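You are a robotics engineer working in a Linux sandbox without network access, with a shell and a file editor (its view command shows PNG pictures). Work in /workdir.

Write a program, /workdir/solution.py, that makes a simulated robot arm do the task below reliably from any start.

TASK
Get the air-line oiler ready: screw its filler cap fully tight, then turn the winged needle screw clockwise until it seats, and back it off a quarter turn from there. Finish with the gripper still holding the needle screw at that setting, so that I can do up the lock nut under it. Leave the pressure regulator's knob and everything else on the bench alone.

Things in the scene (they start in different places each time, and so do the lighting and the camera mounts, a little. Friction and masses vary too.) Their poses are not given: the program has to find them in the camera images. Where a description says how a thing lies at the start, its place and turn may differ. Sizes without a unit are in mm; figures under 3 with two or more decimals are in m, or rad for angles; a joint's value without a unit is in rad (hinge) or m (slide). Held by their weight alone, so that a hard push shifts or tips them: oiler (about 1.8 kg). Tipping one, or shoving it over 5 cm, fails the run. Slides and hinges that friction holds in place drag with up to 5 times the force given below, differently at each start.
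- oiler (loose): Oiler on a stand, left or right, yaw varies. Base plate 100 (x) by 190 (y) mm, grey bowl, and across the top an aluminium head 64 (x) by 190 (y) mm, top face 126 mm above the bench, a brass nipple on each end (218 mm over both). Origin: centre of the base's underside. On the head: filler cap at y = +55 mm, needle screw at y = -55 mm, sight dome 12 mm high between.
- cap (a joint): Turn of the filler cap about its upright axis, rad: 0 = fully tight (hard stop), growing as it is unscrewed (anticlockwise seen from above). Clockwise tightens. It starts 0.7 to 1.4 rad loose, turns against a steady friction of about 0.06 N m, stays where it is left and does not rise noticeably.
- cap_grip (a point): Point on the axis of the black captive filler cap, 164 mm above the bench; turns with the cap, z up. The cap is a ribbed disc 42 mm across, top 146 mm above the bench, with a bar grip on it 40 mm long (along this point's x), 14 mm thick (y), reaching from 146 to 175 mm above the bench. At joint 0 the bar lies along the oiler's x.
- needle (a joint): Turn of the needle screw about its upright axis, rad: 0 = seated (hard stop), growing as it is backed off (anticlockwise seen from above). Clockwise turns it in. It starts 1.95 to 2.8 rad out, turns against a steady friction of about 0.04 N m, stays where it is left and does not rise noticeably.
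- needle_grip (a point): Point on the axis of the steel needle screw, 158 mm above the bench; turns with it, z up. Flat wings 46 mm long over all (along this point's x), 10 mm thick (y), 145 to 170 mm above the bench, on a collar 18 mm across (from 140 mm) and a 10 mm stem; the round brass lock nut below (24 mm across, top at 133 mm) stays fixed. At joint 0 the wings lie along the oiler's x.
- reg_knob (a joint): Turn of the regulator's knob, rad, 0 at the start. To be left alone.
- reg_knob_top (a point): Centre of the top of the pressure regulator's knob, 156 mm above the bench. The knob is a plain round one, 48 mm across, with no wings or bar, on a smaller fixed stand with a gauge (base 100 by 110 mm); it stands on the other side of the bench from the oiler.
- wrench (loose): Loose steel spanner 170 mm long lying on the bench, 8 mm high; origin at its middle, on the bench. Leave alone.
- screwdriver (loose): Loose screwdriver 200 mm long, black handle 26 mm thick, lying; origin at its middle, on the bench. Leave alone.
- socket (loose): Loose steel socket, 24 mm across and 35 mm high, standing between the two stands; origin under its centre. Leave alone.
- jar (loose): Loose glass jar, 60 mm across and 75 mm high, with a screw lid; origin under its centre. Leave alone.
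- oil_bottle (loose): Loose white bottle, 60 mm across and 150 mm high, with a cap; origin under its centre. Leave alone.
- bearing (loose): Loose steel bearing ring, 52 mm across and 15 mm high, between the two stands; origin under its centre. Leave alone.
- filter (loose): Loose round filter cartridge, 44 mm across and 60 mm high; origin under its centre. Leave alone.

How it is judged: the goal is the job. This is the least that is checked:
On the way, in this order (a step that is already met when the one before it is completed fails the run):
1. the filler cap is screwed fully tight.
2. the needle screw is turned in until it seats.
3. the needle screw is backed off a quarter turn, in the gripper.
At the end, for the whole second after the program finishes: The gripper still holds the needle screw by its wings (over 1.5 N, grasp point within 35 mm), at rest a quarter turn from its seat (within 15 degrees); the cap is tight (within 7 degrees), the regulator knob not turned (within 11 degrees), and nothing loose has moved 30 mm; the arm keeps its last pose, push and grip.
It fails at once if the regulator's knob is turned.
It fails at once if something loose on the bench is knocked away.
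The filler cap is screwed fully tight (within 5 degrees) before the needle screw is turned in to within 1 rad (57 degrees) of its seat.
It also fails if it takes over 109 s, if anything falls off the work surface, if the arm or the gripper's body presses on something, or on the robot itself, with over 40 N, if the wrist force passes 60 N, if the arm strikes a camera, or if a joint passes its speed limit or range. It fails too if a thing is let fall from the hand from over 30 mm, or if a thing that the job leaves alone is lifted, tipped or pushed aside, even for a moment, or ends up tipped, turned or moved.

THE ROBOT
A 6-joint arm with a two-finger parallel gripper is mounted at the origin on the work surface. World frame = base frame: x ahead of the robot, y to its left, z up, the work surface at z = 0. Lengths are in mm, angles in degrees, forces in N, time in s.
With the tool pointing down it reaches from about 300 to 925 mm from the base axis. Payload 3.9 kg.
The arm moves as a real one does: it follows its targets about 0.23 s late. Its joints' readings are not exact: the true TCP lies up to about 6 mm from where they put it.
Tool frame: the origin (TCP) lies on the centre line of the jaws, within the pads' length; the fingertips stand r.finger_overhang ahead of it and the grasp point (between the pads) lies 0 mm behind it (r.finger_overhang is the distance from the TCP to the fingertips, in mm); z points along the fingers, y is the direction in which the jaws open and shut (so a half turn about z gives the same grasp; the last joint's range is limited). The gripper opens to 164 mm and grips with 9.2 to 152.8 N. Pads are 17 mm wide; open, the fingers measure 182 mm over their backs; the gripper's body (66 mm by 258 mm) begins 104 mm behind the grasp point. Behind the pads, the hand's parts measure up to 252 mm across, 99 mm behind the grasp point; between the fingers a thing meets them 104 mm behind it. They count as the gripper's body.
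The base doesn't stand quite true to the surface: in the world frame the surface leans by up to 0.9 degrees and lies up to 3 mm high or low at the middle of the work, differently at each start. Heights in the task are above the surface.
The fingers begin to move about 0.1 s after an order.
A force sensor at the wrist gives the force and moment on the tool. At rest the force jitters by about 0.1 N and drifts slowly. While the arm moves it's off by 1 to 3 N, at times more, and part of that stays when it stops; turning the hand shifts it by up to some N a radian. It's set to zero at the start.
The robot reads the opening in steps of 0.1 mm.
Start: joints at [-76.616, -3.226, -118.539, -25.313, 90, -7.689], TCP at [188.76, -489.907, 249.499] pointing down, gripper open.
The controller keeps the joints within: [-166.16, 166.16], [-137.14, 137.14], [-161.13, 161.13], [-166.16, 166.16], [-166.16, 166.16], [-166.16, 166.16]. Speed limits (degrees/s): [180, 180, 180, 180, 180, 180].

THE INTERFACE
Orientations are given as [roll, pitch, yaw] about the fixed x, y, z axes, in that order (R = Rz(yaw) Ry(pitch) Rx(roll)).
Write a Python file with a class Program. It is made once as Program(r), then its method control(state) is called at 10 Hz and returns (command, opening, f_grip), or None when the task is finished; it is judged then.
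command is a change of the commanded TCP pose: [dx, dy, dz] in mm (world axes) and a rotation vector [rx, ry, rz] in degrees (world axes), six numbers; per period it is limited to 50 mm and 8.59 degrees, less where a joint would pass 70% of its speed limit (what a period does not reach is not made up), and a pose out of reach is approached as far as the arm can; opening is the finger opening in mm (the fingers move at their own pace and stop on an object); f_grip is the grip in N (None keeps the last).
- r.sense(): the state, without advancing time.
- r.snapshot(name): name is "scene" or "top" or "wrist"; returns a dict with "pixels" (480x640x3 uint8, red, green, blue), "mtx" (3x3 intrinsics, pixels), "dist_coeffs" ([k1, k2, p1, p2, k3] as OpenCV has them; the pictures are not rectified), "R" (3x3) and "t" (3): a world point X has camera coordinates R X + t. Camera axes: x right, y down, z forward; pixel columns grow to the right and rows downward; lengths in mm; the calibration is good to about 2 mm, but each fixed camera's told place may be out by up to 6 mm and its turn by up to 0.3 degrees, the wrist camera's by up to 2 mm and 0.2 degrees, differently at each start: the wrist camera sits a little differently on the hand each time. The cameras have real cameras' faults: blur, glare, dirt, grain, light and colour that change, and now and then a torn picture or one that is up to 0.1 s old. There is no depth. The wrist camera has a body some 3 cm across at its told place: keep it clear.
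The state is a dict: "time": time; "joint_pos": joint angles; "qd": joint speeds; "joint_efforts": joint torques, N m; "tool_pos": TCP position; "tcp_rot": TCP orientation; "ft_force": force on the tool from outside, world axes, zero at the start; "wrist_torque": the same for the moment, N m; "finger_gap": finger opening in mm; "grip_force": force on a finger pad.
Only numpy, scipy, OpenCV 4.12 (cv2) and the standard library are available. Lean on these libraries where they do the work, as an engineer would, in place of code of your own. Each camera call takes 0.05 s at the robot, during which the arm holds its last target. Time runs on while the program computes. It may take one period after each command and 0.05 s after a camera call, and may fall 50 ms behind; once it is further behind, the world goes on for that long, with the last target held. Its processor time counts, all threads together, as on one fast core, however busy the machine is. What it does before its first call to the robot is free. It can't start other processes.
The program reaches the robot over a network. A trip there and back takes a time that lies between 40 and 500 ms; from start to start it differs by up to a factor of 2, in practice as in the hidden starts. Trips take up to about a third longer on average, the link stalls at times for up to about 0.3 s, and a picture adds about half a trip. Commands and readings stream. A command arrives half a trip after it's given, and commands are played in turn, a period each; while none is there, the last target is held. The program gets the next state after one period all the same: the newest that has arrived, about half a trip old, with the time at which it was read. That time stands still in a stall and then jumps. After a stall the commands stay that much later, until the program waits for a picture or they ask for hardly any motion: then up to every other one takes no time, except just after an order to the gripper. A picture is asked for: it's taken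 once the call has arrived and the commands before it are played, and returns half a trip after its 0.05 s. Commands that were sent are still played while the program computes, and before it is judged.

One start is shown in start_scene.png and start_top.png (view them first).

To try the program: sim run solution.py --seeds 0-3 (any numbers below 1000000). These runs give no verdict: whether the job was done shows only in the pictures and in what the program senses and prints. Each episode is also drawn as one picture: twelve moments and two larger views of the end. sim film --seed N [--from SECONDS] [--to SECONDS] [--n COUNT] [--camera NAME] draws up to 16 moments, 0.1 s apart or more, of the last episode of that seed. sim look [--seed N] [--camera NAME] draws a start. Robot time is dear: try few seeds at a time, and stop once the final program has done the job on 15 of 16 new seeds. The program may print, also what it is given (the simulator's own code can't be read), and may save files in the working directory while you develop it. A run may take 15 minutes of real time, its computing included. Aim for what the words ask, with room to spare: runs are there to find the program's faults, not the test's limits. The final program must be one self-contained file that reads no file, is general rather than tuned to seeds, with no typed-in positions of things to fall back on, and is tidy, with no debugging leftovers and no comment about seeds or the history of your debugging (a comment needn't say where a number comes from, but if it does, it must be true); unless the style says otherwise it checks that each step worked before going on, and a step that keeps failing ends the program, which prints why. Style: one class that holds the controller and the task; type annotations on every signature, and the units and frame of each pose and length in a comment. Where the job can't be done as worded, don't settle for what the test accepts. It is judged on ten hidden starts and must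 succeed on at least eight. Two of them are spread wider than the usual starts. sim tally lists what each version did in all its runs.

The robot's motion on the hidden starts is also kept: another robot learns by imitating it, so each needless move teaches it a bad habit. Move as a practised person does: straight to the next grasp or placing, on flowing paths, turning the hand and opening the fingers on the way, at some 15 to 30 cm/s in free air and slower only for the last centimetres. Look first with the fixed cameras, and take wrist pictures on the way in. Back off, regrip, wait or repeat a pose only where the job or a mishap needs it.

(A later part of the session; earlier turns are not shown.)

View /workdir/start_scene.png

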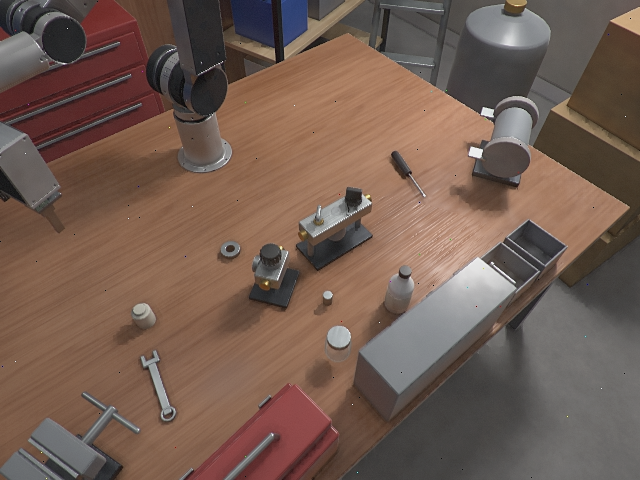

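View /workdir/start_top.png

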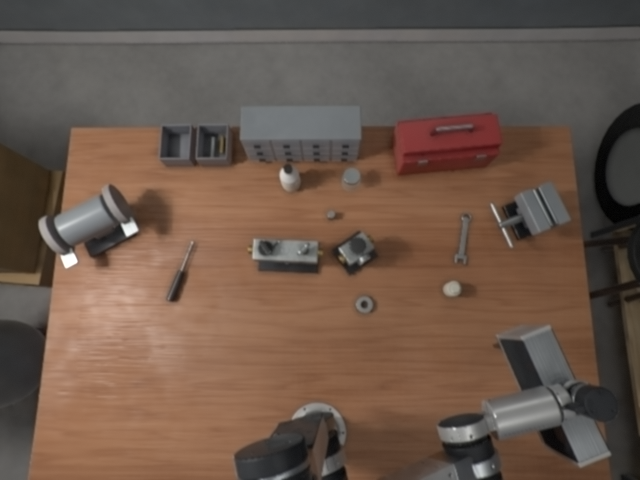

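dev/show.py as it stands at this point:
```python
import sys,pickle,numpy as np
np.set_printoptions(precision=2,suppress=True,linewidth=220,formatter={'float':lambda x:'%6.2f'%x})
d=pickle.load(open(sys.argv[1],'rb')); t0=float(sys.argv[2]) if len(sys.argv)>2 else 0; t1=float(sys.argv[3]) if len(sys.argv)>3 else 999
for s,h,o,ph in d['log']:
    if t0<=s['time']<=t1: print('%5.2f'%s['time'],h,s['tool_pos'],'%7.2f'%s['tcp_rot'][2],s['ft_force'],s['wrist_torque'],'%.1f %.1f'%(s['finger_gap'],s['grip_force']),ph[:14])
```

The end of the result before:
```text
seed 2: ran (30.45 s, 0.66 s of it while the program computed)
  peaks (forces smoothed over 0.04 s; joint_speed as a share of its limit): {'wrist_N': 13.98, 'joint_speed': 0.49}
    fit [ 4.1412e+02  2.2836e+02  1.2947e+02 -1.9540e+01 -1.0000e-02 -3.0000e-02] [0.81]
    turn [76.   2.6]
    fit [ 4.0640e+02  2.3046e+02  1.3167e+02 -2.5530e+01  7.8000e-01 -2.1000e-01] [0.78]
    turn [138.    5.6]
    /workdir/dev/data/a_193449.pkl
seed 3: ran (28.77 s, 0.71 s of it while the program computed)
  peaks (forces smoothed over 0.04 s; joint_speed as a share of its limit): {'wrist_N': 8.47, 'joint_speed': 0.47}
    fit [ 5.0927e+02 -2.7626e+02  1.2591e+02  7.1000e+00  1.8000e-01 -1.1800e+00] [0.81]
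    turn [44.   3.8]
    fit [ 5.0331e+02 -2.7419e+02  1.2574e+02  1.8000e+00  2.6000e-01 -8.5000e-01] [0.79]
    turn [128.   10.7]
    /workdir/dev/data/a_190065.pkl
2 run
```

```bash
cd /workdir; python3 dev/show.py dev/data/a_193449.pkl 7 31 | cut -c1-170 | awk 'NR<215'
```

```bash
cd /workdir; python3 dev/show.py dev/data/a_190065.pkl 7 31 | cut -c1-170| awk 'NR<215'; ls pics
```

```text
 7.09 [432.49 280.20 172.98  56.46] [431.19 280.35 207.17]   40.50 [ -0.14   0.17   0.38] [  0.03   0.00  -0.00] 50.0 0.0 approach/move
 7.19 [432.49 280.20 170.45  56.46] [432.02 280.66 203.61]   46.68 [  0.14   0.27   0.48] [  0.04   0.00  -0.00] 50.0 0.0 approach/move
 7.30 [432.49 280.20 169.62  56.46] [432.63 280.86 198.32]   51.46 [  0.25  -0.01   0.96] [  0.04   0.01   0.02] 50.0 0.0 approach/move
 7.40 [432.49 280.20 169.47  56.46] [432.91 280.93 192.54]   54.08 [ -0.35   0.35  -0.16] [  0.03   0.02   0.02] 50.0 0.0 approach/move
 7.48 [432.49 280.20 169.47  56.46] [433.03 280.91 187.67]   55.26 [ -0.10   0.06   0.09] [  0.05   0.00   0.00] 50.0 0.0 grip/wait
 7.59 [432.49 280.20 169.47  56.46] [432.84 280.54 181.07]   56.00 [  0.18  -0.08   0.42] [  0.03   0.01   0.02] 50.0 0.0 grip/wait
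 7.67 [432.49 280.20 169.47  56.46] [432.71 280.25 176.87]   56.25 [  0.13  -0.21  -0.36] [  0.03   0.02  -0.00] 50.0 0.0 grip/wait
 7.78 [432.49 280.20 169.47  56.46] [432.63 280.03 173.31]   56.39 [ -0.80   0.34  -0.69] [  0.03   0.01   0.01] 50.0 0.0 grip/wait
 7.89 [432.49 280.20 169.47  56.46] [432.64 279.89 171.50]   56.43 [ -0.42  -0.15  -0.19] [  0.04   0.01   0.01] 50.0 0.0 grip/wait
 7.99 [432.49 280.20 169.47  56.46] [432.64 279.87 170.74]   56.45 [ -0.42   0.17   0.06] [  0.03   0.03  -0.01] 50.0 0.0 grip/wait
 8.10 [432.49 280.20 169.47  56.46] [432.65 279.83 170.42]   56.46 [ -0.08   0.08   0.40] [  0.04   0.01  -0.01] 50.0 0.0 grip/wait
 8.18 [432.49 280.20 169.47  56.46] [432.60 279.83 170.26]   56.46 [ -0.15  -0.02   0.19] [  0.05   0.00  -0.01] 43.0 0.0 grip/wait
 8.24 [432.49 280.20 169.47  56.46] [432.63 279.81 170.22]   56.46 [ -0.23   0.18   0.11] [  0.02   0.01   0.01] 35.0 0.0 grip/wait
 8.39 [432.49 280.20 169.47  56.46] [432.78 279.61 170.19]   56.45 [ -3.91   0.19   3.23] [ -0.23   0.89  -0.19] 15.1 32.6 grip/wait
 8.47 [432.49 280.20 169.47  56.46] [432.82 279.63 170.23]   56.45 [ -2.62  -1.76   3.84] [ -0.46   0.78  -0.18] 15.0 32.4 grip/wait
 8.57 [432.49 280.20 169.47  56.46] [432.82 279.63 170.24]   56.44 [ -2.62  -1.78   3.88] [ -0.47   0.78  -0.17] 15.0 32.4 grip/wait
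 8.69 [432.49 280.20 169.47  56.46] [432.82 279.62 170.22]   56.45 [ -2.78  -1.81   3.86] [ -0.46   0.78  -0.18] 15.0 32.4 grip/wait
 8.80 [432.49 280.20 169.47  56.46] [432.81 279.64 170.25]   56.45 [ -2.71  -1.73   3.82] [ -0.46   0.78  -0.15] 15.0 32.4 grip/wait
 8.88 [432.49 280.20 169.47  56.46] [432.80 279.62 170.21]   56.45 [ -2.69  -1.81   3.85] [ -0.48   0.79  -0.17] 15.0 32.4 grip/wait
 9.00 [432.49 280.20 169.47  56.46] [432.82 279.63 170.23]   56.45 [ -2.31  -1.56   4.25] [ -0.42   0.68  -0.18] 15.0 32.4 grip/wait
 9.10 [432.49 280.20 169.47  56.46] [432.80 279.62 170.21]   56.45 [ -2.09  -1.47   4.54] [ -0.39   0.60  -0.17] 15.0 32.4 grip/wait
 9.20 [432.49 280.20 169.47  56.33] [432.78 279.63 170.20]   56.45 [ -1.91  -1.34   4.78] [ -0.38   0.57  -0.18] 15.0 32.4 turn_to_stop/m
 9.30 [432.49 280.20 169.47  55.64] [432.78 279.62 170.19]   56.45 [ -1.71  -1.35   4.99] [ -0.35   0.53  -0.17] 15.0 32.4 turn_to_stop/m
 9.40 [432.49 280.20 169.47  53.56] [432.78 279.64 170.21]   56.45 [ -1.56  -1.24   5.27] [ -0.31   0.46  -0.17] 15.0 32.4 turn_to_stop/m
 9.50 [432.49 280.20 169.47  49.64] [432.77 279.61 170.19]   56.45 [ -1.49  -1.19   5.21] [ -0.32   0.48  -0.17] 15.0 32.4 turn_to_stop/m
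 9.60 [432.49 280.20 169.47  44.33] [432.79 279.62 170.22]   56.45 [ -1.54  -1.30   5.25] [ -0.34   0.47  -0.18] 15.0 32.4 turn_to_stop/m
 9.62 [432.49 280.20 169.47  38.46] [432.79 279.59 170.20]   56.45 [ -1.53  -1.23   5.20] [ -0.32   0.47  -0.17] 15.0 32.4 turn_to_stop/m
 9.75 [432.49 280.20 169.47  32.46] [432.76 279.63 170.19]   56.34 [ -1.45  -1.37   5.26] [ -0.32   0.46  -0.15] 15.0 32.2 turn_to_stop/m
 9.87 [432.49 280.20 169.47  26.46] [432.77 279.61 170.21]   55.58 [ -1.64  -1.18   5.00] [ -0.35   0.44   0.03] 14.9 31.2 turn_to_stop/m
 9.97 [432.49 280.20 169.47  20.46] [432.75 279.65 170.19]   53.76 [ -3.21  -3.23   7.69] [ -0.58   0.72  -0.15] 14.3 33.7 turn_to_stop/m
10.10 [432.49 280.20 169.47  14.46] [432.76 279.67 170.18]   49.32 [  3.89  -0.28   3.70] [  0.01  -0.92   0.23] 13.9 33.9 turn_to_stop/m
10.20 [432.49 280.20 169.47   8.46] [432.86 279.56 170.24]   44.63 [  4.55  -0.64   3.55] [  0.00  -1.33   0.23] 13.9 33.8 turn_to_stop/m
10.29 [432.49 280.20 169.47   2.46] [432.93 279.42 170.26]   39.72 [  5.77  -1.30   3.76] [ -0.15  -1.40   0.24] 13.9 33.9 turn_to_stop/m
10.38 [432.49 280.20 169.47  -3.41] [433.02 279.26 170.24]   34.50 [  4.81  -1.40   5.20] [ -0.38  -1.34   0.24] 13.9 33.9 turn_to_stop/m
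10.44 [432.49 280.20 169.47  -8.71] [433.04 279.19 170.23]   31.09 [  5.10  -2.30   5.41] [ -0.55  -1.26   0.23] 13.9 33.9 turn_to_stop/m
10.59 [432.49 280.20 169.47 -12.64] [433.14 279.02 170.26]   22.19 [  4.38  -2.88   5.96] [ -0.67  -1.06   0.25] 13.8 34.4 turn_to_stop/m
10.68 [432.49 280.20 169.47 -14.71] [433.18 278.88 170.22]   17.21 [  4.60  -3.94   6.34] [ -1.17  -0.87   0.24] 13.8 34.4 turn_to_stop/m
10.80 [432.49 280.20 169.47 -15.41] [433.27 278.66 170.23]    9.73 [  2.76  -4.40   6.08] [ -0.95  -0.56   0.24] 13.8 34.4 turn_to_stop/m
10.84 [432.49 280.20 169.47 -15.54] [433.27 278.64 170.22]    7.24 [  2.30  -7.24   6.34] [ -1.53  -0.45   0.23] 13.8 34.4 turn_to_stop/m
11.00 [432.49 280.20 169.47 -16.04] [433.22 278.70 170.19]   -1.88 [  1.00  -5.37   5.47] [ -1.13   0.05   0.23] 13.8 34.4 turn_to_stop
11.10 [432.49 280.20 169.47 -16.54] [433.21 278.72 170.21]   -6.85 [ -0.79  -5.66   6.33] [ -1.22   0.31   0.23] 13.8 34.4 turn_to_stop
11.20 [432.49 280.20 169.47 -17.04] [433.17 278.75 170.19]  -10.63 [ -0.17  -5.50   6.79] [ -1.18   0.37   0.20] 13.8 34.4 turn_to_stop
11.23 [432.49 280.20 169.47 -17.54] [433.16 278.75 170.18]  -11.58 [ -0.51  -5.85   6.57] [ -1.18   0.41   0.20] 13.8 34.4 turn_to_stop
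11.40 [432.49 280.20 169.47 -18.04] [433.17 278.79 170.17]  -14.36 [ -0.72  -6.07   6.89] [ -1.19   0.44   0.21] 13.8 34.4 turn_to_stop
11.50 [432.49 280.20 169.47 -18.54] [433.16 278.80 170.20]  -15.16 [ -0.86  -6.02   6.57] [ -1.17   0.48   0.21] 13.8 34.4 turn_to_stop
11.60 [432.49 280.20 169.47 -19.04] [433.19 278.77 170.20]  -15.78 [ -0.87  -5.85   6.50] [ -1.16   0.48   0.21] 13.8 34.4 turn_to_stop
11.69 [432.49 280.20 169.47 -19.54] [433.17 278.81 170.21]  -16.29 [  2.54  -3.95   3.82] [ -0.51  -0.28   0.03] 13.8 34.8 turn_to_stop
11.79 [432.49 280.20 169.47 -20.04] [433.11 278.89 170.17]  -16.80 [  1.67  -5.10   5.39] [ -0.95  -0.11   0.22] 13.8 34.8 turn_to_stop
11.82 [432.49 280.20 169.47 -20.54] [433.11 278.90 170.18]  -16.98 [  1.58  -5.52   5.36] [ -1.02  -0.10   0.21] 13.8 34.8 turn_to_stop
11.93 [432.49 280.20 169.47 -21.04] [433.11 278.90 170.19]  -17.48 [  1.28  -5.95   5.71] [ -1.19  -0.01   0.21] 13.8 34.8 turn_to_stop
12.08 [432.49 280.20 169.47 -21.54] [433.05 279.02 170.19]  -18.26 [  1.68  -3.77   4.83] [ -0.64  -0.07   0.29] 13.8 34.8 turn_to_stop
12.19 [432.49 280.20 169.47 -22.04] [432.94 279.28 170.19]  -18.83 [  1.84  -3.36   4.90] [ -0.49  -0.12   0.30] 13.8 34.8 turn_to_stop
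12.29 [432.49 280.20 169.47 -22.54] [432.85 279.50 170.21]  -19.36 [  1.70  -3.18   4.82] [ -0.41  -0.13   0.31] 13.8 34.8 turn_to_stop
12.38 [432.49 280.20 169.47 -23.04] [432.78 279.58 170.15]  -19.80 [  1.71  -2.68   4.88] [ -0.36  -0.12   0.32] 13.8 34.8 turn_to_stop
12.46 [432.49 280.20 169.47 -23.54] [432.76 279.69 170.19]  -20.23 [  1.81  -2.82   5.02] [ -0.30  -0.14   0.32] 13.8 34.8 turn_to_stop
12.60 [432.49 280.20 169.47 -24.04] [432.74 279.75 170.21]  -20.95 [  1.41  -2.62   4.82] [ -0.22  -0.14   0.33] 13.8 34.8 turn_to_stop
12.70 [432.49 280.20 169.47 -24.54] [432.69 279.77 170.18]  -21.45 [  1.52  -2.73   5.64] [ -0.20  -0.13   0.32] 13.8 34.8 turn_to_stop
12.78 [432.49 280.20 169.47 -25.04] [432.72 279.79 170.20]  -21.82 [  1.67  -2.08   5.36] [ -0.19  -0.13   0.32] 13.8 34.8 turn_to_stop
12.89 [432.49 280.20 169.47 -25.54] [432.70 279.80 170.20]  -22.41 [  1.17  -2.03   5.39] [ -0.19  -0.13   0.34] 13.8 34.8 turn_to_stop
13.00 [432.49 280.20 169.47 -25.54] [432.71 279.77 170.20]  -22.95 [  1.38  -2.43   5.33] [ -0.20  -0.12   0.32] 13.8 34.8 turn_to_stop/w
13.06 [432.49 280.20 169.47 -25.54] [432.68 279.82 170.19]  -23.24 [  1.54  -2.33   5.35] [ -0.21  -0.11   0.33] 13.8 34.8 turn_to_stop/w
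13.12 [432.49 280.20 169.47 -25.54] [432.71 279.80 170.18]  -23.57 [  1.46  -2.27   5.57] [ -0.20  -0.11   0.33] 13.8 34.8 turn_to_stop/w
13.30 [432.49 280.20 169.47 -25.54] [432.69 279.79 170.19]  -24.45 [  1.09  -2.06   5.59] [ -0.21  -0.10   0.34] 13.8 34.8 turn_to_stop/w
13.37 [432.49 280.20 169.47 -25.54] [432.69 279.80 170.19]  -24.78 [  1.32  -2.38   5.41] [ -0.20  -0.08   0.34] 13.8 34.8 turn_to_stop/w
13.45 [432.49 280.20 169.47 -25.54] [432.69 279.80 170.18]  -25.12 [  0.98  -2.54   5.52] [ -0.19  -0.09   0.32] 13.8 34.8 turn_to_stop/w
13.56 [432.49 280.20 169.47 -25.54] [432.74 279.78 170.23]  -25.37 [  1.06  -2.43   5.56] [ -0.20  -0.10   0.32] 13.8 34.8 release/wait
13.69 [432.49 280.20 169.47 -25.54] [432.72 279.79 170.20]  -25.49 [  1.24  -2.42   5.50] [ -0.19  -0.09   0.34] 13.8 34.8 release/wait
13.78 [432.49 280.20 169.79 -25.54] [432.71 279.81 170.21]  -25.52 [  1.31  -2.40   5.40] [ -0.21  -0.10   0.33] 13.8 34.8 approach/move
13.87 [432.49 280.20 171.54 -25.54] [432.70 279.77 170.18]  -25.53 [  1.35  -2.41   5.41] [ -0.21  -0.09   0.33] 13.8 34.8 approach/move
13.96 [432.46 280.10 176.51 -25.42] [432.69 279.79 170.18]  -25.54 [  1.34  -2.27   5.46] [ -0.21  -0.08   0.34] 13.8 34.8 approach/move
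14.10 [432.33 279.52 185.08 -24.75] [432.12 279.85 169.60]  -25.60 [  0.26  -0.07  -0.16] [  0.03   0.00  -0.01] 23.0 0.0 approach/move
14.20 [431.91 277.68 194.39 -22.59] [432.11 279.83 169.56]  -25.60 [  0.16  -0.06  -0.01] [  0.03   0.01   0.01] 37.2 0.0 approach/move
14.30 [431.04 273.90 200.97 -18.18] [432.01 279.82 169.51]  -25.60 [  0.39   0.20   0.13] [  0.03  -0.00   0.01] 48.1 0.0 approach/move
14.40 [429.77 268.37 204.11 -11.72] [431.36 279.57 169.32]  -25.59 [  0.14  -0.24  -0.94] [  0.03   0.02   0.00] 49.8 0.0 approach/move
14.48 [428.29 261.88 205.20  -4.15] [431.24 279.51 171.12]  -25.53 [ -0.09  -0.31  -0.55] [  0.04   0.01   0.00] 49.9 0.0 approach/move
14.59 [426.73 255.08 205.61   3.80] [431.56 279.68 176.82]  -25.21 [ -0.31   0.86   0.14] [  0.03  -0.00  -0.01] 50.0 0.0 approach/move
14.69 [425.16 248.23 205.92  11.80] [431.66 279.29 184.38]  -24.17 [  0.44   0.29   0.36] [  0.07  -0.01  -0.00] 50.0 0.0 approach/move
14.79 [423.59 241.38 206.24  19.80] [431.46 277.46 192.15]  -21.85 [ -0.60   0.50   0.65] [  0.08  -0.01  -0.01] 50.0 0.0 approach/move
14.88 [422.02 234.54 206.55  27.80] [430.81 274.38 197.88]  -18.22 [  0.08   0.62   0.21] [  0.07  -0.01  -0.01] 50.0 0.0 approach/move
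15.00 [420.45 227.69 206.86  35.80] [430.13 269.01 203.23]  -11.63 [ -0.66   0.11   0.82] [  0.07  -0.03  -0.02] 50.0 0.0 approach/move
15.10 [418.88 220.84 207.17  43.80] [429.14 263.26 205.78]   -4.77 [ -1.59   1.42   0.61] [  0.04  -0.01  -0.00] 50.0 0.0 approach/move
15.18 [417.31 213.99 207.48  51.80] [427.89 257.88 206.73]    1.44 [ -0.55   1.56   0.07] [  0.03   0.01  -0.01] 50.0 0.0 approach/move
15.30 [415.74 207.14 207.79  59.80] [426.12 250.10 207.51]   10.48 [ -0.56   0.53   0.72] [  0.04   0.01   0.00] 50.0 0.0 approach/move
15.38 [414.17 200.29 208.11  67.80] [424.81 244.41 207.88]   17.06 [ -0.55   0.64   0.82] [  0.03   0.01   0.01] 50.0 0.0 approach/move
15.48 [412.60 193.44 208.42  75.80] [423.24 237.57 208.22]   25.02 [ -0.84  -0.28   0.90] [  0.02  -0.00   0.00] 50.0 0.0 approach/move
15.57 [411.03 186.59 208.73  83.80] [421.96 231.87 208.55]   31.66 [ -0.54   0.64   0.89] [  0.03   0.01   0.00] 50.0 0.0 approach/move
15.68 [409.46 179.74 209.04  91.80] [420.12 223.88 208.89]   40.99 [  0.27   0.90   0.96] [  0.04   0.02  -0.00] 50.0 0.0 approach/move
15.80 [407.92 173.03 209.34  99.64] [418.31 215.88 209.29]   50.32 [  0.10   1.33   1.24] [  0.04   0.01   0.02] 50.0 0.0 approach/move
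15.89 [406.52 166.92 209.62 106.77] [416.88 209.58 209.56]   57.65 [  0.57   0.62   0.59] [  0.03   0.01   0.01] 50.0 0.0 approach/move
16.00 [405.46 162.31 209.83 112.16] [415.24 202.14 209.96]   66.32 [ -0.41  -0.88   0.02] [  0.04   0.01  -0.00] 50.0 0.0 approach/move
16.10 [404.88 159.76 209.95 115.13] [413.66 195.29 210.24]   74.32 [ -1.01   1.21   0.09] [  0.04   0.00   0.00] 50.0 0.0 approach/move
16.14 [404.66 158.84 209.99 116.21] [413.00 192.39 210.37]   77.65 [ -1.69   0.34  -0.11] [  0.03   0.02   0.00] 50.0 0.0 approach/move
16.23 [404.62 158.64 210.00 116.45] [411.72 186.71 210.66]   84.31 [ -0.12  -0.41  -0.07] [  0.04   0.01  -0.00] 50.0 0.0 approach/move
16.40 [404.62 158.62 210.00 116.46] [409.07 175.08 211.17]   97.84 [  0.50  -0.52  -0.07] [  0.01   0.01  -0.01] 50.0 0.0 approach/move
16.49 [404.62 158.62 210.00 116.46] [407.84 169.75 211.38]  104.03 [ -0.19  -1.41  -0.26] [  0.01   0.01   0.01] 50.0 0.0 approach/inspe
16.57 [404.62 158.62 210.00 116.46] [407.03 166.19 211.57]  108.17 [ -0.49  -1.04   0.29] [ -0.00   0.01   0.02] 50.0 0.0 approach/inspe
16.68 [404.62 158.62 210.00 116.46] [406.17 162.55 211.70]  112.38 [ -0.89  -0.22  -0.31] [ -0.00   0.03   0.02] 50.0 0.0 approach/inspe
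16.79 [404.32 158.91 209.87 116.41] [405.72 160.48 211.82]  114.81 [ -0.72  -0.48  -0.12] [  0.03   0.02   0.01] 50.0 0.0 approach/move
17.59 [402.86 160.35 209.13 116.15] [404.66 158.21 210.58]  116.46 [ -0.36   0.03  -0.32] [  0.04   0.01  -0.00] 50.0 0.0 approach/move
17.69 [398.95 164.21 206.89 115.44] [404.66 158.21 210.56]  116.46 [ -0.47  -0.00  -0.29] [  0.04   0.01  -0.01] 50.0 0.0 approach/move
17.72 [392.81 170.25 202.46 114.33] [404.67 158.19 210.59]  116.46 [ -0.48  -0.01  -0.25] [  0.04   0.02   0.00] 50.0 0.0 approach/move
17.89 [387.08 175.89 196.15 113.29] [404.59 158.21 210.51]  116.46 [ -0.46   0.06  -0.33] [  0.03  -0.00  -0.00] 50.0 0.0 approach/move
17.98 [383.84 179.07 188.82 112.70] [404.30 158.19 210.30]  116.40 [ -0.33  -0.01   0.14] [ -0.00  -0.01   0.02] 50.0 0.0 approach/move
18.03 [382.75 180.15 181.42 112.51] [403.88 158.40 210.04]  116.30 [ -0.31  -0.71   0.21] [  0.01  -0.01  -0.01] 50.0 0.0 approach/move
18.18 [382.56 180.33 175.05 112.47] [401.40 161.11 208.68]  115.81 [  0.94  -0.74   0.57] [ -0.01  -0.04   0.02] 50.0 0.0 approach/move
18.28 [382.56 180.33 170.74 112.47] [397.15 165.58 205.72]  115.03 [  0.26   0.09   0.76] [  0.01  -0.01   0.00] 50.0 0.0 approach/move
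18.35 [382.56 180.33 168.66 112.47] [393.86 168.88 202.85]  114.46 [  0.33  -0.12   0.28] [  0.05   0.03  -0.00] 50.0 0.0 approach/move
18.46 [382.56 180.33 168.01 112.47] [389.09 173.82 197.17]  113.61 [ -0.52   0.95   0.74] [  0.08   0.04   0.01] 50.0 0.0 approach/move
18.59 [382.56 180.33 167.90 112.47] [385.15 177.60 188.42]  112.94 [ -0.95   0.55  -0.69] [  0.08   0.04   0.01] 50.0 0.0 approach/move
18.65 [382.56 180.33 167.90 112.47] [384.29 178.48 184.88]  112.77 [ -0.46   0.15   0.20] [  0.06   0.04  -0.01] 50.0 0.0 grip/wait
18.77 [382.56 180.33 167.90 112.47] [383.24 179.41 177.79]  112.58 [ -0.04   1.20  -0.37] [  0.04   0.01   0.01] 50.0 0.0 grip/wait
18.88 [382.56 180.33 167.90 112.47] [382.84 179.70 173.26]  112.51 [ -0.18   0.17  -0.75] [  0.05   0.01   0.01] 50.0 0.0 grip/wait
18.97 [382.56 180.33 167.90 112.47] [382.74 179.78 171.09]  112.49 [ -0.42   0.57  -0.44] [  0.04   0.00   0.01] 50.0 0.0 grip/wait
18.97 [382.56 180.33 167.90 112.47] [382.74 179.78 171.09]  112.49 [ -0.42   0.57  -0.44] [  0.04   0.00   0.01] 50.0 0.0 grip/wait
19.18 [382.56 180.33 167.90 112.47] [382.74 179.88 169.06]  112.47 [ -0.67   0.37  -0.15] [  0.05   0.02   0.00] 50.0 0.0 grip/wait
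19.29 [382.56 180.33 167.90 112.47] [382.67 179.92 168.72]  112.47 [ -0.51   0.22  -0.05] [  0.04   0.01   0.01] 50.0 0.0 grip/wait
19.38 [382.56 180.33 167.90 112.47] [382.72 179.91 168.66]  112.47 [ -0.43   0.24  -0.13] [  0.05   0.01   0.01] 49.0 0.0 grip/wait
19.46 [382.56 180.33 167.90 112.47] [382.65 179.92 168.56]  112.47 [ -0.41   0.26  -0.04] [  0.04   0.02  -0.01] 40.8 0.0 grip/wait
19.58 [382.56 180.33 167.90 112.47] [382.64 179.89 168.53]  112.47 [ -0.59   0.33  -0.00] [  0.04   0.01   0.01] 22.9 0.0 grip/wait
19.69 [382.56 180.33 167.90 112.47] [382.64 179.91 168.50]  112.47 [ -5.03  -2.41   2.36] [ -0.32   0.66  -0.01] 9.7 29.9 grip/wait
19.79 [382.56 180.33 167.90 112.47] [382.67 179.95 168.54]  112.47 [ -2.45  -0.76   4.24] [ -0.22   0.56  -0.02] 9.7 29.9 grip/wait
19.87 [382.56 180.33 167.90 112.47] [382.69 179.95 168.56]  112.47 [ -2.53  -0.73   4.19] [ -0.21   0.55  -0.02] 9.7 29.9 grip/wait
19.99 [382.56 180.33 167.90 112.47] [382.67 179.94 168.54]  112.47 [ -2.50  -0.80   4.18] [ -0.23   0.55  -0.04] 9.7 29.9 grip/wait
20.08 [382.56 180.33 167.90 112.47] [382.65 179.94 168.51]  112.47 [ -2.48  -0.79   4.19] [ -0.22   0.54  -0.02] 9.7 29.9 grip/wait
20.19 [382.56 180.33 167.90 112.47] [382.64 179.94 168.52]  112.47 [ -2.48  -0.80   4.16] [ -0.22   0.54  -0.02] 9.7 29.9 grip/wait
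20.27 [382.56 180.33 167.90 112.47] [382.65 179.95 168.51]  112.47 [ -2.51  -0.84   4.19] [ -0.22   0.55  -0.02] 9.7 29.9 grip/wait
20.39 [382.56 180.33 167.90 112.34] [382.64 179.94 168.50]  112.47 [ -2.55  -0.78   4.16] [ -0.22   0.55  -0.03] 9.7 29.9 turn_to_stop/m
20.47 [382.56 180.33 167.90 111.65] [382.69 179.93 168.54]  112.47 [ -2.53  -0.78   4.09] [ -0.23   0.55  -0.02] 9.7 29.9 turn_to_stop/m
20.57 [382.56 180.33 167.90 109.57] [382.67 179.94 168.54]  112.47 [ -2.51  -0.90   4.07] [ -0.22   0.55  -0.01] 9.7 29.9 turn_to_stop/m
20.64 [382.56 180.33 167.90 105.65] [382.67 179.95 168.53]  112.47 [ -2.51  -0.87   4.17] [ -0.21   0.54  -0.01] 9.7 29.9 turn_to_stop/m
20.77 [382.56 180.33 167.90 100.34] [382.66 179.94 168.52]  112.46 [ -2.54  -0.75   4.13] [ -0.23   0.55  -0.02] 9.7 29.9 turn_to_stop/m
20.86 [382.56 180.33 167.90  94.47] [382.67 179.93 168.54]  112.41 [ -2.56  -0.99   4.08] [ -0.22   0.55  -0.01] 9.7 29.9 turn_to_stop/m
20.98 [382.56 180.33 167.90  88.47] [382.65 179.93 168.50]  111.97 [ -2.31  -0.92   4.86] [ -0.22   0.57   0.08] 9.7 29.9 turn_to_stop/m
21.08 [382.56 180.33 167.90  82.47] [382.62 179.96 168.52]  110.62 [ -3.28  -0.91   6.32] [ -0.36   0.87   0.09] 9.7 29.9 turn_to_stop/m
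21.18 [382.56 180.33 167.90  76.47] [382.61 179.94 168.49]  108.31 [ -6.16  -1.97   8.74] [ -0.54   1.44   0.08] 9.7 29.9 turn_to_stop/m
21.26 [382.56 180.33 167.90  70.47] [382.55 179.91 168.44]  105.23 [ -8.89  -1.87  11.68] [ -0.77   2.20   0.09] 9.7 29.9 turn_to_stop/m
21.38 [382.56 180.33 167.90  64.47] [382.59 179.90 168.48]   99.24 [ -7.88  -2.39  11.58] [ -0.71   2.16   0.08] 9.7 29.9 turn_to_stop/m
21.47 [382.56 180.33 167.90  58.47] [382.60 179.89 168.49]   94.69 [ -8.27  -2.97  11.89] [ -0.69   2.05   0.08] 9.7 29.9 turn_to_stop/m
21.57 [382.56 180.33 167.90  52.47] [382.57 179.89 168.46]   88.95 [ -8.05  -2.83  11.42] [ -0.57   2.08   0.08] 9.7 29.9 turn_to_stop/m
21.62 [382.56 180.33 167.90  46.47] [382.54 179.92 168.43]   86.02 [ -7.73  -2.06  11.06] [ -0.52   1.94   0.09] 9.7 29.9 turn_to_stop/m
21.75 [382.56 180.33 167.90  40.47] [382.57 179.93 168.47]   78.10 [ -8.23  -2.27  12.31] [ -0.37   2.21   0.08] 9.7 30.0 turn_to_stop/m
21.82 [382.56 180.33 167.90  34.47] [382.56 179.96 168.48]   73.63 [ -7.27  -2.14  11.74] [ -0.24   2.15   0.07] 9.7 30.0 turn_to_stop/m
21.99 [382.56 180.33 167.90  28.47] [382.50 180.08 168.46]   63.65 [ -7.05  -1.23  11.60] [ -0.03   2.23   0.08] 9.7 30.0 turn_to_stop/m
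22.07 [382.56 180.33 167.90  22.47] [382.51 180.13 168.48]   59.15 [ -7.32  -1.07  13.01] [  0.00   2.33   0.07] 9.7 30.0 turn_to_stop/m
22.19 [382.56 180.33 167.90  16.47] [382.48 180.23 168.49]   51.65 [ -7.30   0.34  12.21] [  0.20   2.12   0.09] 9.7 30.0 turn_to_stop/m
22.27 [382.56 180.33 167.90  10.47] [382.47 180.31 168.51]   47.16 [ -7.38  -0.24  11.85] [  0.29   2.12   0.07] 9.7 30.0 turn_to_stop/m
22.33 [382.56 180.33 167.90   4.47] [382.45 180.36 168.49]   43.15 [ -6.55   0.68  11.99] [  0.41   1.99   0.08] 9.7 30.0 turn_to_stop/m
22.43 [382.56 180.33 167.90  -1.53] [382.41 180.50 168.48]   37.18 [ -7.51   0.74  11.75] [  0.49   2.09   0.06] 9.7 30.1 turn_to_stop/m
22.58 [382.56 180.33 167.90  -7.44] [382.36 180.70 168.51]   29.30 [ -6.73   0.57  11.50] [  0.70   2.10   0.08] 9.7 30.1 turn_to_stop/m
22.67 [382.56 180.33 167.90 -12.93] [382.30 180.79 168.48]   24.71 [ -6.48   2.05  11.05] [  0.87   1.88   0.08] 9.7 30.1 turn_to_stop/m
22.78 [382.56 180.33 167.90 -17.32] [382.26 181.01 168.51]   18.00 [ -7.80   2.81  12.29] [  1.05   1.99   0.07] 9.7 30.1 turn_to_stop/m
22.88 [382.56 180.33 167.90 -20.01] [382.20 181.13 168.48]   12.10 [ -5.52   3.67  10.47] [  1.37   1.45   0.09] 9.7 30.1 turn_to_stop/m
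22.98 [382.56 180.33 167.90 -21.17] [382.17 181.29 168.49]    6.15 [ -4.69   4.54   9.43] [  1.62   1.21   0.09] 9.7 30.1 turn_to_stop/m
23.04 [382.56 180.33 167.90 -21.48] [382.13 181.39 168.49]    2.67 [ -3.83   5.33   8.45] [  1.80   0.96   0.08] 9.7 30.1 turn_to_stop/m
23.14 [382.56 180.33 167.90 -21.53] [382.13 181.56 168.52]   -3.20 [ -1.37   6.06   8.89] [  2.14   0.38   0.09] 9.7 30.1 turn_to_stop/m
23.22 [382.56 180.33 167.90 -22.03] [382.10 181.62 168.51]   -7.41 [  0.95   5.58   6.42] [  1.89  -0.03   0.08] 9.7 30.1 turn_to_stop
23.35 [382.56 180.33 167.90 -22.53] [382.15 181.63 168.54]  -13.82 [  1.33   6.11   6.16] [  1.95  -0.27   0.07] 9.7 30.1 turn_to_stop
23.44 [382.56 180.33 167.90 -23.03] [382.18 181.62 168.58]  -17.01 [  1.38   5.46   5.86] [  1.89  -0.34   0.06] 9.7 30.1 turn_to_stop
23.59 [382.56 180.33 167.90 -23.53] [382.17 181.62 168.57]  -19.95 [  1.95   5.55   5.72] [  1.85  -0.43   0.05] 9.7 30.1 turn_to_stop
23.68 [382.56 180.33 167.90 -24.03] [382.16 181.62 168.56]  -20.77 [  1.75   5.49   5.39] [  1.85  -0.44   0.06] 9.7 30.1 turn_to_stop
23.76 [382.56 180.33 167.90 -24.53] [382.17 181.64 168.59]  -21.21 [  1.60   5.58   5.33] [  1.86  -0.46   0.07] 9.7 30.1 turn_to_stop
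23.85 [382.56 180.33 167.90 -25.03] [382.17 181.63 168.57]  -21.69 [  1.71   5.07   5.60] [  1.83  -0.46   0.06] 9.7 30.1 turn_to_stop
23.97 [382.56 180.33 167.90 -25.53] [382.16 181.61 168.55]  -22.27 [  1.48   5.18   5.28] [  1.82  -0.47   0.07] 9.7 30.1 turn_to_stop
24.04 [382.56 180.33 167.90 -26.03] [382.15 181.64 168.54]  -22.64 [  1.68   5.30   5.27] [  1.82  -0.48   0.06] 9.7 30.1 turn_to_stop
24.16 [382.56 180.33 167.90 -26.53] [382.16 181.62 168.56]  -23.23 [  1.97   5.45   5.37] [  1.81  -0.49   0.07] 9.7 30.1 turn_to_stop
24.24 [382.56 180.33 167.90 -27.03] [382.17 181.63 168.58]  -23.64 [  2.06   5.43   5.51] [  1.81  -0.50   0.08] 9.7 30.1 turn_to_stop
24.38 [382.56 180.33 167.90 -27.53] [382.16 181.64 168.56]  -24.31 [  2.00   5.05   5.27] [  1.81  -0.51   0.07] 9.7 30.1 turn_to_stop
24.45 [382.56 180.33 167.90 -28.03] [382.13 181.61 168.54]  -24.69 [  1.99   5.12   5.22] [  1.80  -0.51   0.08] 9.7 30.1 turn_to_stop
24.57 [382.56 180.33 167.90 -28.53] [382.15 181.60 168.55]  -25.31 [  2.13   4.94   5.27] [  1.81  -0.52   0.08] 9.7 30.1 turn_to_stop
24.68 [382.56 180.33 167.90 -29.03] [382.17 181.63 168.59]  -25.85 [  2.11   4.96   5.04] [  1.78  -0.52   0.08] 9.7 30.1 turn_to_stop
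24.77 [382.56 180.33 167.90 -29.53] [382.17 181.59 168.56]  -26.29 [  1.34   4.83   5.60] [  1.66  -0.35   0.19] 9.7 30.2 turn_to_stop
24.89 [382.56 180.33 167.90 -30.03] [382.16 181.52 168.55]  -26.86 [  0.12   4.17   6.55] [  1.45   0.01   0.31] 9.8 30.3 turn_to_stop
24.97 [382.56 180.33 167.90 -30.53] [382.19 181.44 168.55]  -27.22 [ -0.88   4.03   6.84] [  1.32   0.23   0.36] 9.8 30.4 turn_to_stop
25.06 [382.56 180.33 167.90 -31.03] [382.21 181.33 168.52]  -27.68 [ -2.09   3.16   7.13] [  1.12   0.50   0.40] 9.8 30.5 turn_to_stop
25.17 [382.56 180.33 167.90 -31.53] [382.24 181.22 168.54]  -28.21 [ -2.08   2.60   7.24] [  0.92   0.61   0.43] 9.8 30.6 turn_to_stop
25.28 [382.56 180.33 167.90 -31.53] [382.27 181.10 168.54]  -28.80 [ -2.43   2.07   6.98] [  0.78   0.61   0.43] 9.8 30.6 turn_to_stop/w
25.38 [382.56 180.33 167.90 -31.53] [382.30 181.05 168.54]  -29.30 [ -2.66   1.64   7.08] [  0.73   0.63   0.44] 9.8 30.6 turn_to_stop/w
25.45 [382.56 180.33 167.90 -31.53] [382.29 181.03 168.54]  -29.62 [ -2.71   1.71   6.87] [  0.69   0.64   0.43] 9.8 30.6 turn_to_stop/w
25.59 [382.56 180.33 167.90 -31.53] [382.31 180.98 168.52]  -30.30 [ -2.74   1.63   7.55] [  0.66   0.64   0.44] 9.8 30.6 turn_to_stop/w
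25.67 [382.56 180.33 167.90 -31.53] [382.31 181.00 168.54]  -30.68 [ -2.52   1.54   7.50] [  0.65   0.62   0.44] 9.8 30.6 turn_to_stop/w
25.78 [382.56 180.33 167.90 -31.53] [382.29 180.99 168.53]  -31.11 [ -2.40   1.62   7.31] [  0.65   0.63   0.42] 9.8 30.6 turn_to_stop/w
25.89 [382.56 180.33 167.90 -31.40] [382.31 180.99 168.55]  -31.30 [ -2.38   1.53   7.28] [  0.65   0.63   0.44] 9.8 30.6 move
25.95 [382.56 180.33 167.90 -30.70] [382.29 180.96 168.51]  -31.35 [ -2.39   1.55   7.26] [  0.65   0.63   0.43] 9.8 30.6 move
26.06 [382.56 180.33 167.90 -28.63] [382.28 180.99 168.51]  -31.40 [ -2.39   1.58   7.38] [  0.65   0.63   0.43] 9.8 30.6 move
26.14 [382.56 180.33 167.90 -24.70] [382.32 180.99 168.54]  -31.42 [ -2.41   1.45   7.36] [  0.63   0.62   0.45] 9.8 30.6 move
26.28 [382.56 180.33 167.90 -19.40] [382.32 180.97 168.54]  -31.43 [ -2.34   1.49   7.35] [  0.63   0.64   0.44] 9.8 30.6 move
26.36 [382.56 180.33 167.90 -13.53] [382.32 180.99 168.56]  -31.43 [ -2.28   1.45   7.41] [  0.65   0.62   0.44] 9.8 30.6 move
26.37 [382.56 180.33 167.90  -7.53] [382.32 180.99 168.54]  -31.43 [ -2.35   1.38   7.30] [  0.64   0.63   0.44] 9.8 30.6 move
26.59 [382.56 180.33 167.90  -1.53] [382.28 181.00 168.51]  -30.25 [ -2.29   1.92   5.94] [  1.01   0.62   0.18] 9.7 30.1 move
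26.68 [382.56 180.33 167.90   4.47] [382.30 181.01 168.54]  -28.46 [ -3.08   2.14   7.29] [  0.96   0.87  -0.06] 9.7 30.1 move
26.77 [382.56 180.33 167.90  10.47] [382.29 180.96 168.52]  -26.32 [ -4.25   0.44   8.84] [  0.48   1.25  -0.07] 9.7 30.1 move
26.89 [382.56 180.33 167.90  16.47] [382.33 180.86 168.54]  -22.12 [ -4.82  -0.60   8.56] [  0.23   1.43  -0.09] 9.7 30.1 move
26.98 [382.56 180.33 167.90  22.47] [382.34 180.70 168.49]  -18.17 [ -4.99  -1.37   7.77] [  0.09   1.22  -0.07] 9.7 30.1 move
27.06 [382.56 180.33 167.90  28.47] [382.39 180.59 168.52]  -13.72 [ -3.95  -0.59   8.18] [ -0.02   1.18  -0.07] 9.7 30.1 move
27.18 [382.56 180.33 167.90  34.47] [382.41 180.41 168.47]   -7.07 [ -4.91  -2.30   8.73] [ -0.32   1.46  -0.09] 9.7 30.1 move
27.29 [382.56 180.33 167.90  40.47] [382.49 180.21 168.50]   -0.20 [ -5.51  -3.28   8.30] [ -0.58   1.52  -0.11] 9.7 30.1 move
27.36 [382.56 180.33 167.90  46.47] [382.51 180.10 168.50]    3.77 [ -4.90  -2.61   7.95] [ -0.66   1.28  -0.08] 9.7 30.1 move
27.45 [382.56 180.33 167.90  52.34] [382.56 179.96 168.52]    9.25 [ -5.91  -4.42   8.80] [ -0.91   1.46  -0.08] 9.7 30.1 move
27.57 [382.56 180.33 167.90  57.65] [382.60 179.74 168.49]   16.74 [ -3.32  -5.42   7.80] [ -1.04   1.02  -0.09] 9.7 30.1 move
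27.67 [382.56 180.33 167.90  61.57] [382.66 179.60 168.52]   22.23 [ -2.98  -5.55   8.26] [ -1.20   0.87  -0.08] 9.7 30.1 move
27.77 [382.56 180.33 167.90  63.65] [382.70 179.40 168.49]   28.23 [ -1.69  -5.64   6.99] [ -1.31   0.53  -0.08] 9.7 30.1 move
27.83 [382.56 180.33 167.90  64.34] [382.76 179.33 168.53]   32.23 [ -1.60  -6.58   6.40] [ -1.37   0.20  -0.09] 9.7 30.1 move
27.97 [382.56 180.33 167.90  64.47] [382.79 179.14 168.50]   40.22 [  2.16  -4.55   5.42] [ -1.15  -0.37  -0.08] 9.7 30.0 move
28.08 [382.56 180.33 167.90  64.47] [382.81 179.18 168.53]   47.10 [  1.42  -4.40   5.48] [ -1.03  -0.46  -0.07] 9.7 30.0 wait
28.19 [382.56 180.33 167.90  64.47] [382.83 179.16 168.55]   53.02 [  2.50  -4.95   4.75] [ -1.14  -0.78  -0.08] 9.7 30.0 wait
28.29 [382.56 180.33 167.90  64.47] [382.82 179.15 168.53]   57.54 [  2.80  -4.38   4.58] [ -0.94  -0.75  -0.07] 9.7 30.0 wait
28.36 [382.56 180.33 167.90  64.47] [382.84 179.15 168.54]   59.84 [  2.80  -3.92   5.09] [ -0.87  -0.75  -0.05] 9.7 30.0 wait
28.48 [382.56 180.33 167.90  64.47] [382.80 179.17 168.50]   62.41 [  3.67  -3.50   4.22] [ -0.86  -0.85  -0.05] 9.7 30.0 wait
28.57 [382.56 180.33 167.90  64.47] [382.79 179.19 168.51]   63.47 [  2.85  -4.50   4.62] [ -1.02  -0.75  -0.05] 9.7 30.0 wait
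28.66 [382.56 180.33 167.90  64.47] [382.83 179.20 168.56]   63.99 [  3.29  -4.65   4.43] [ -1.00  -0.78  -0.06] 9.7 30.0 wait
28.77 [382.56 180.33 167.90  64.47] [382.80 179.21 168.52]   64.26 [  2.50  -4.58   5.02] [ -1.06  -0.65  -0.05] 9.7 30.0 wait
28.88 [382.56 180.33 167.90  64.47] [382.79 179.22 168.51]   64.36 [  2.68  -4.52   4.97] [ -1.06  -0.68  -0.05] 9.7 30.0
```

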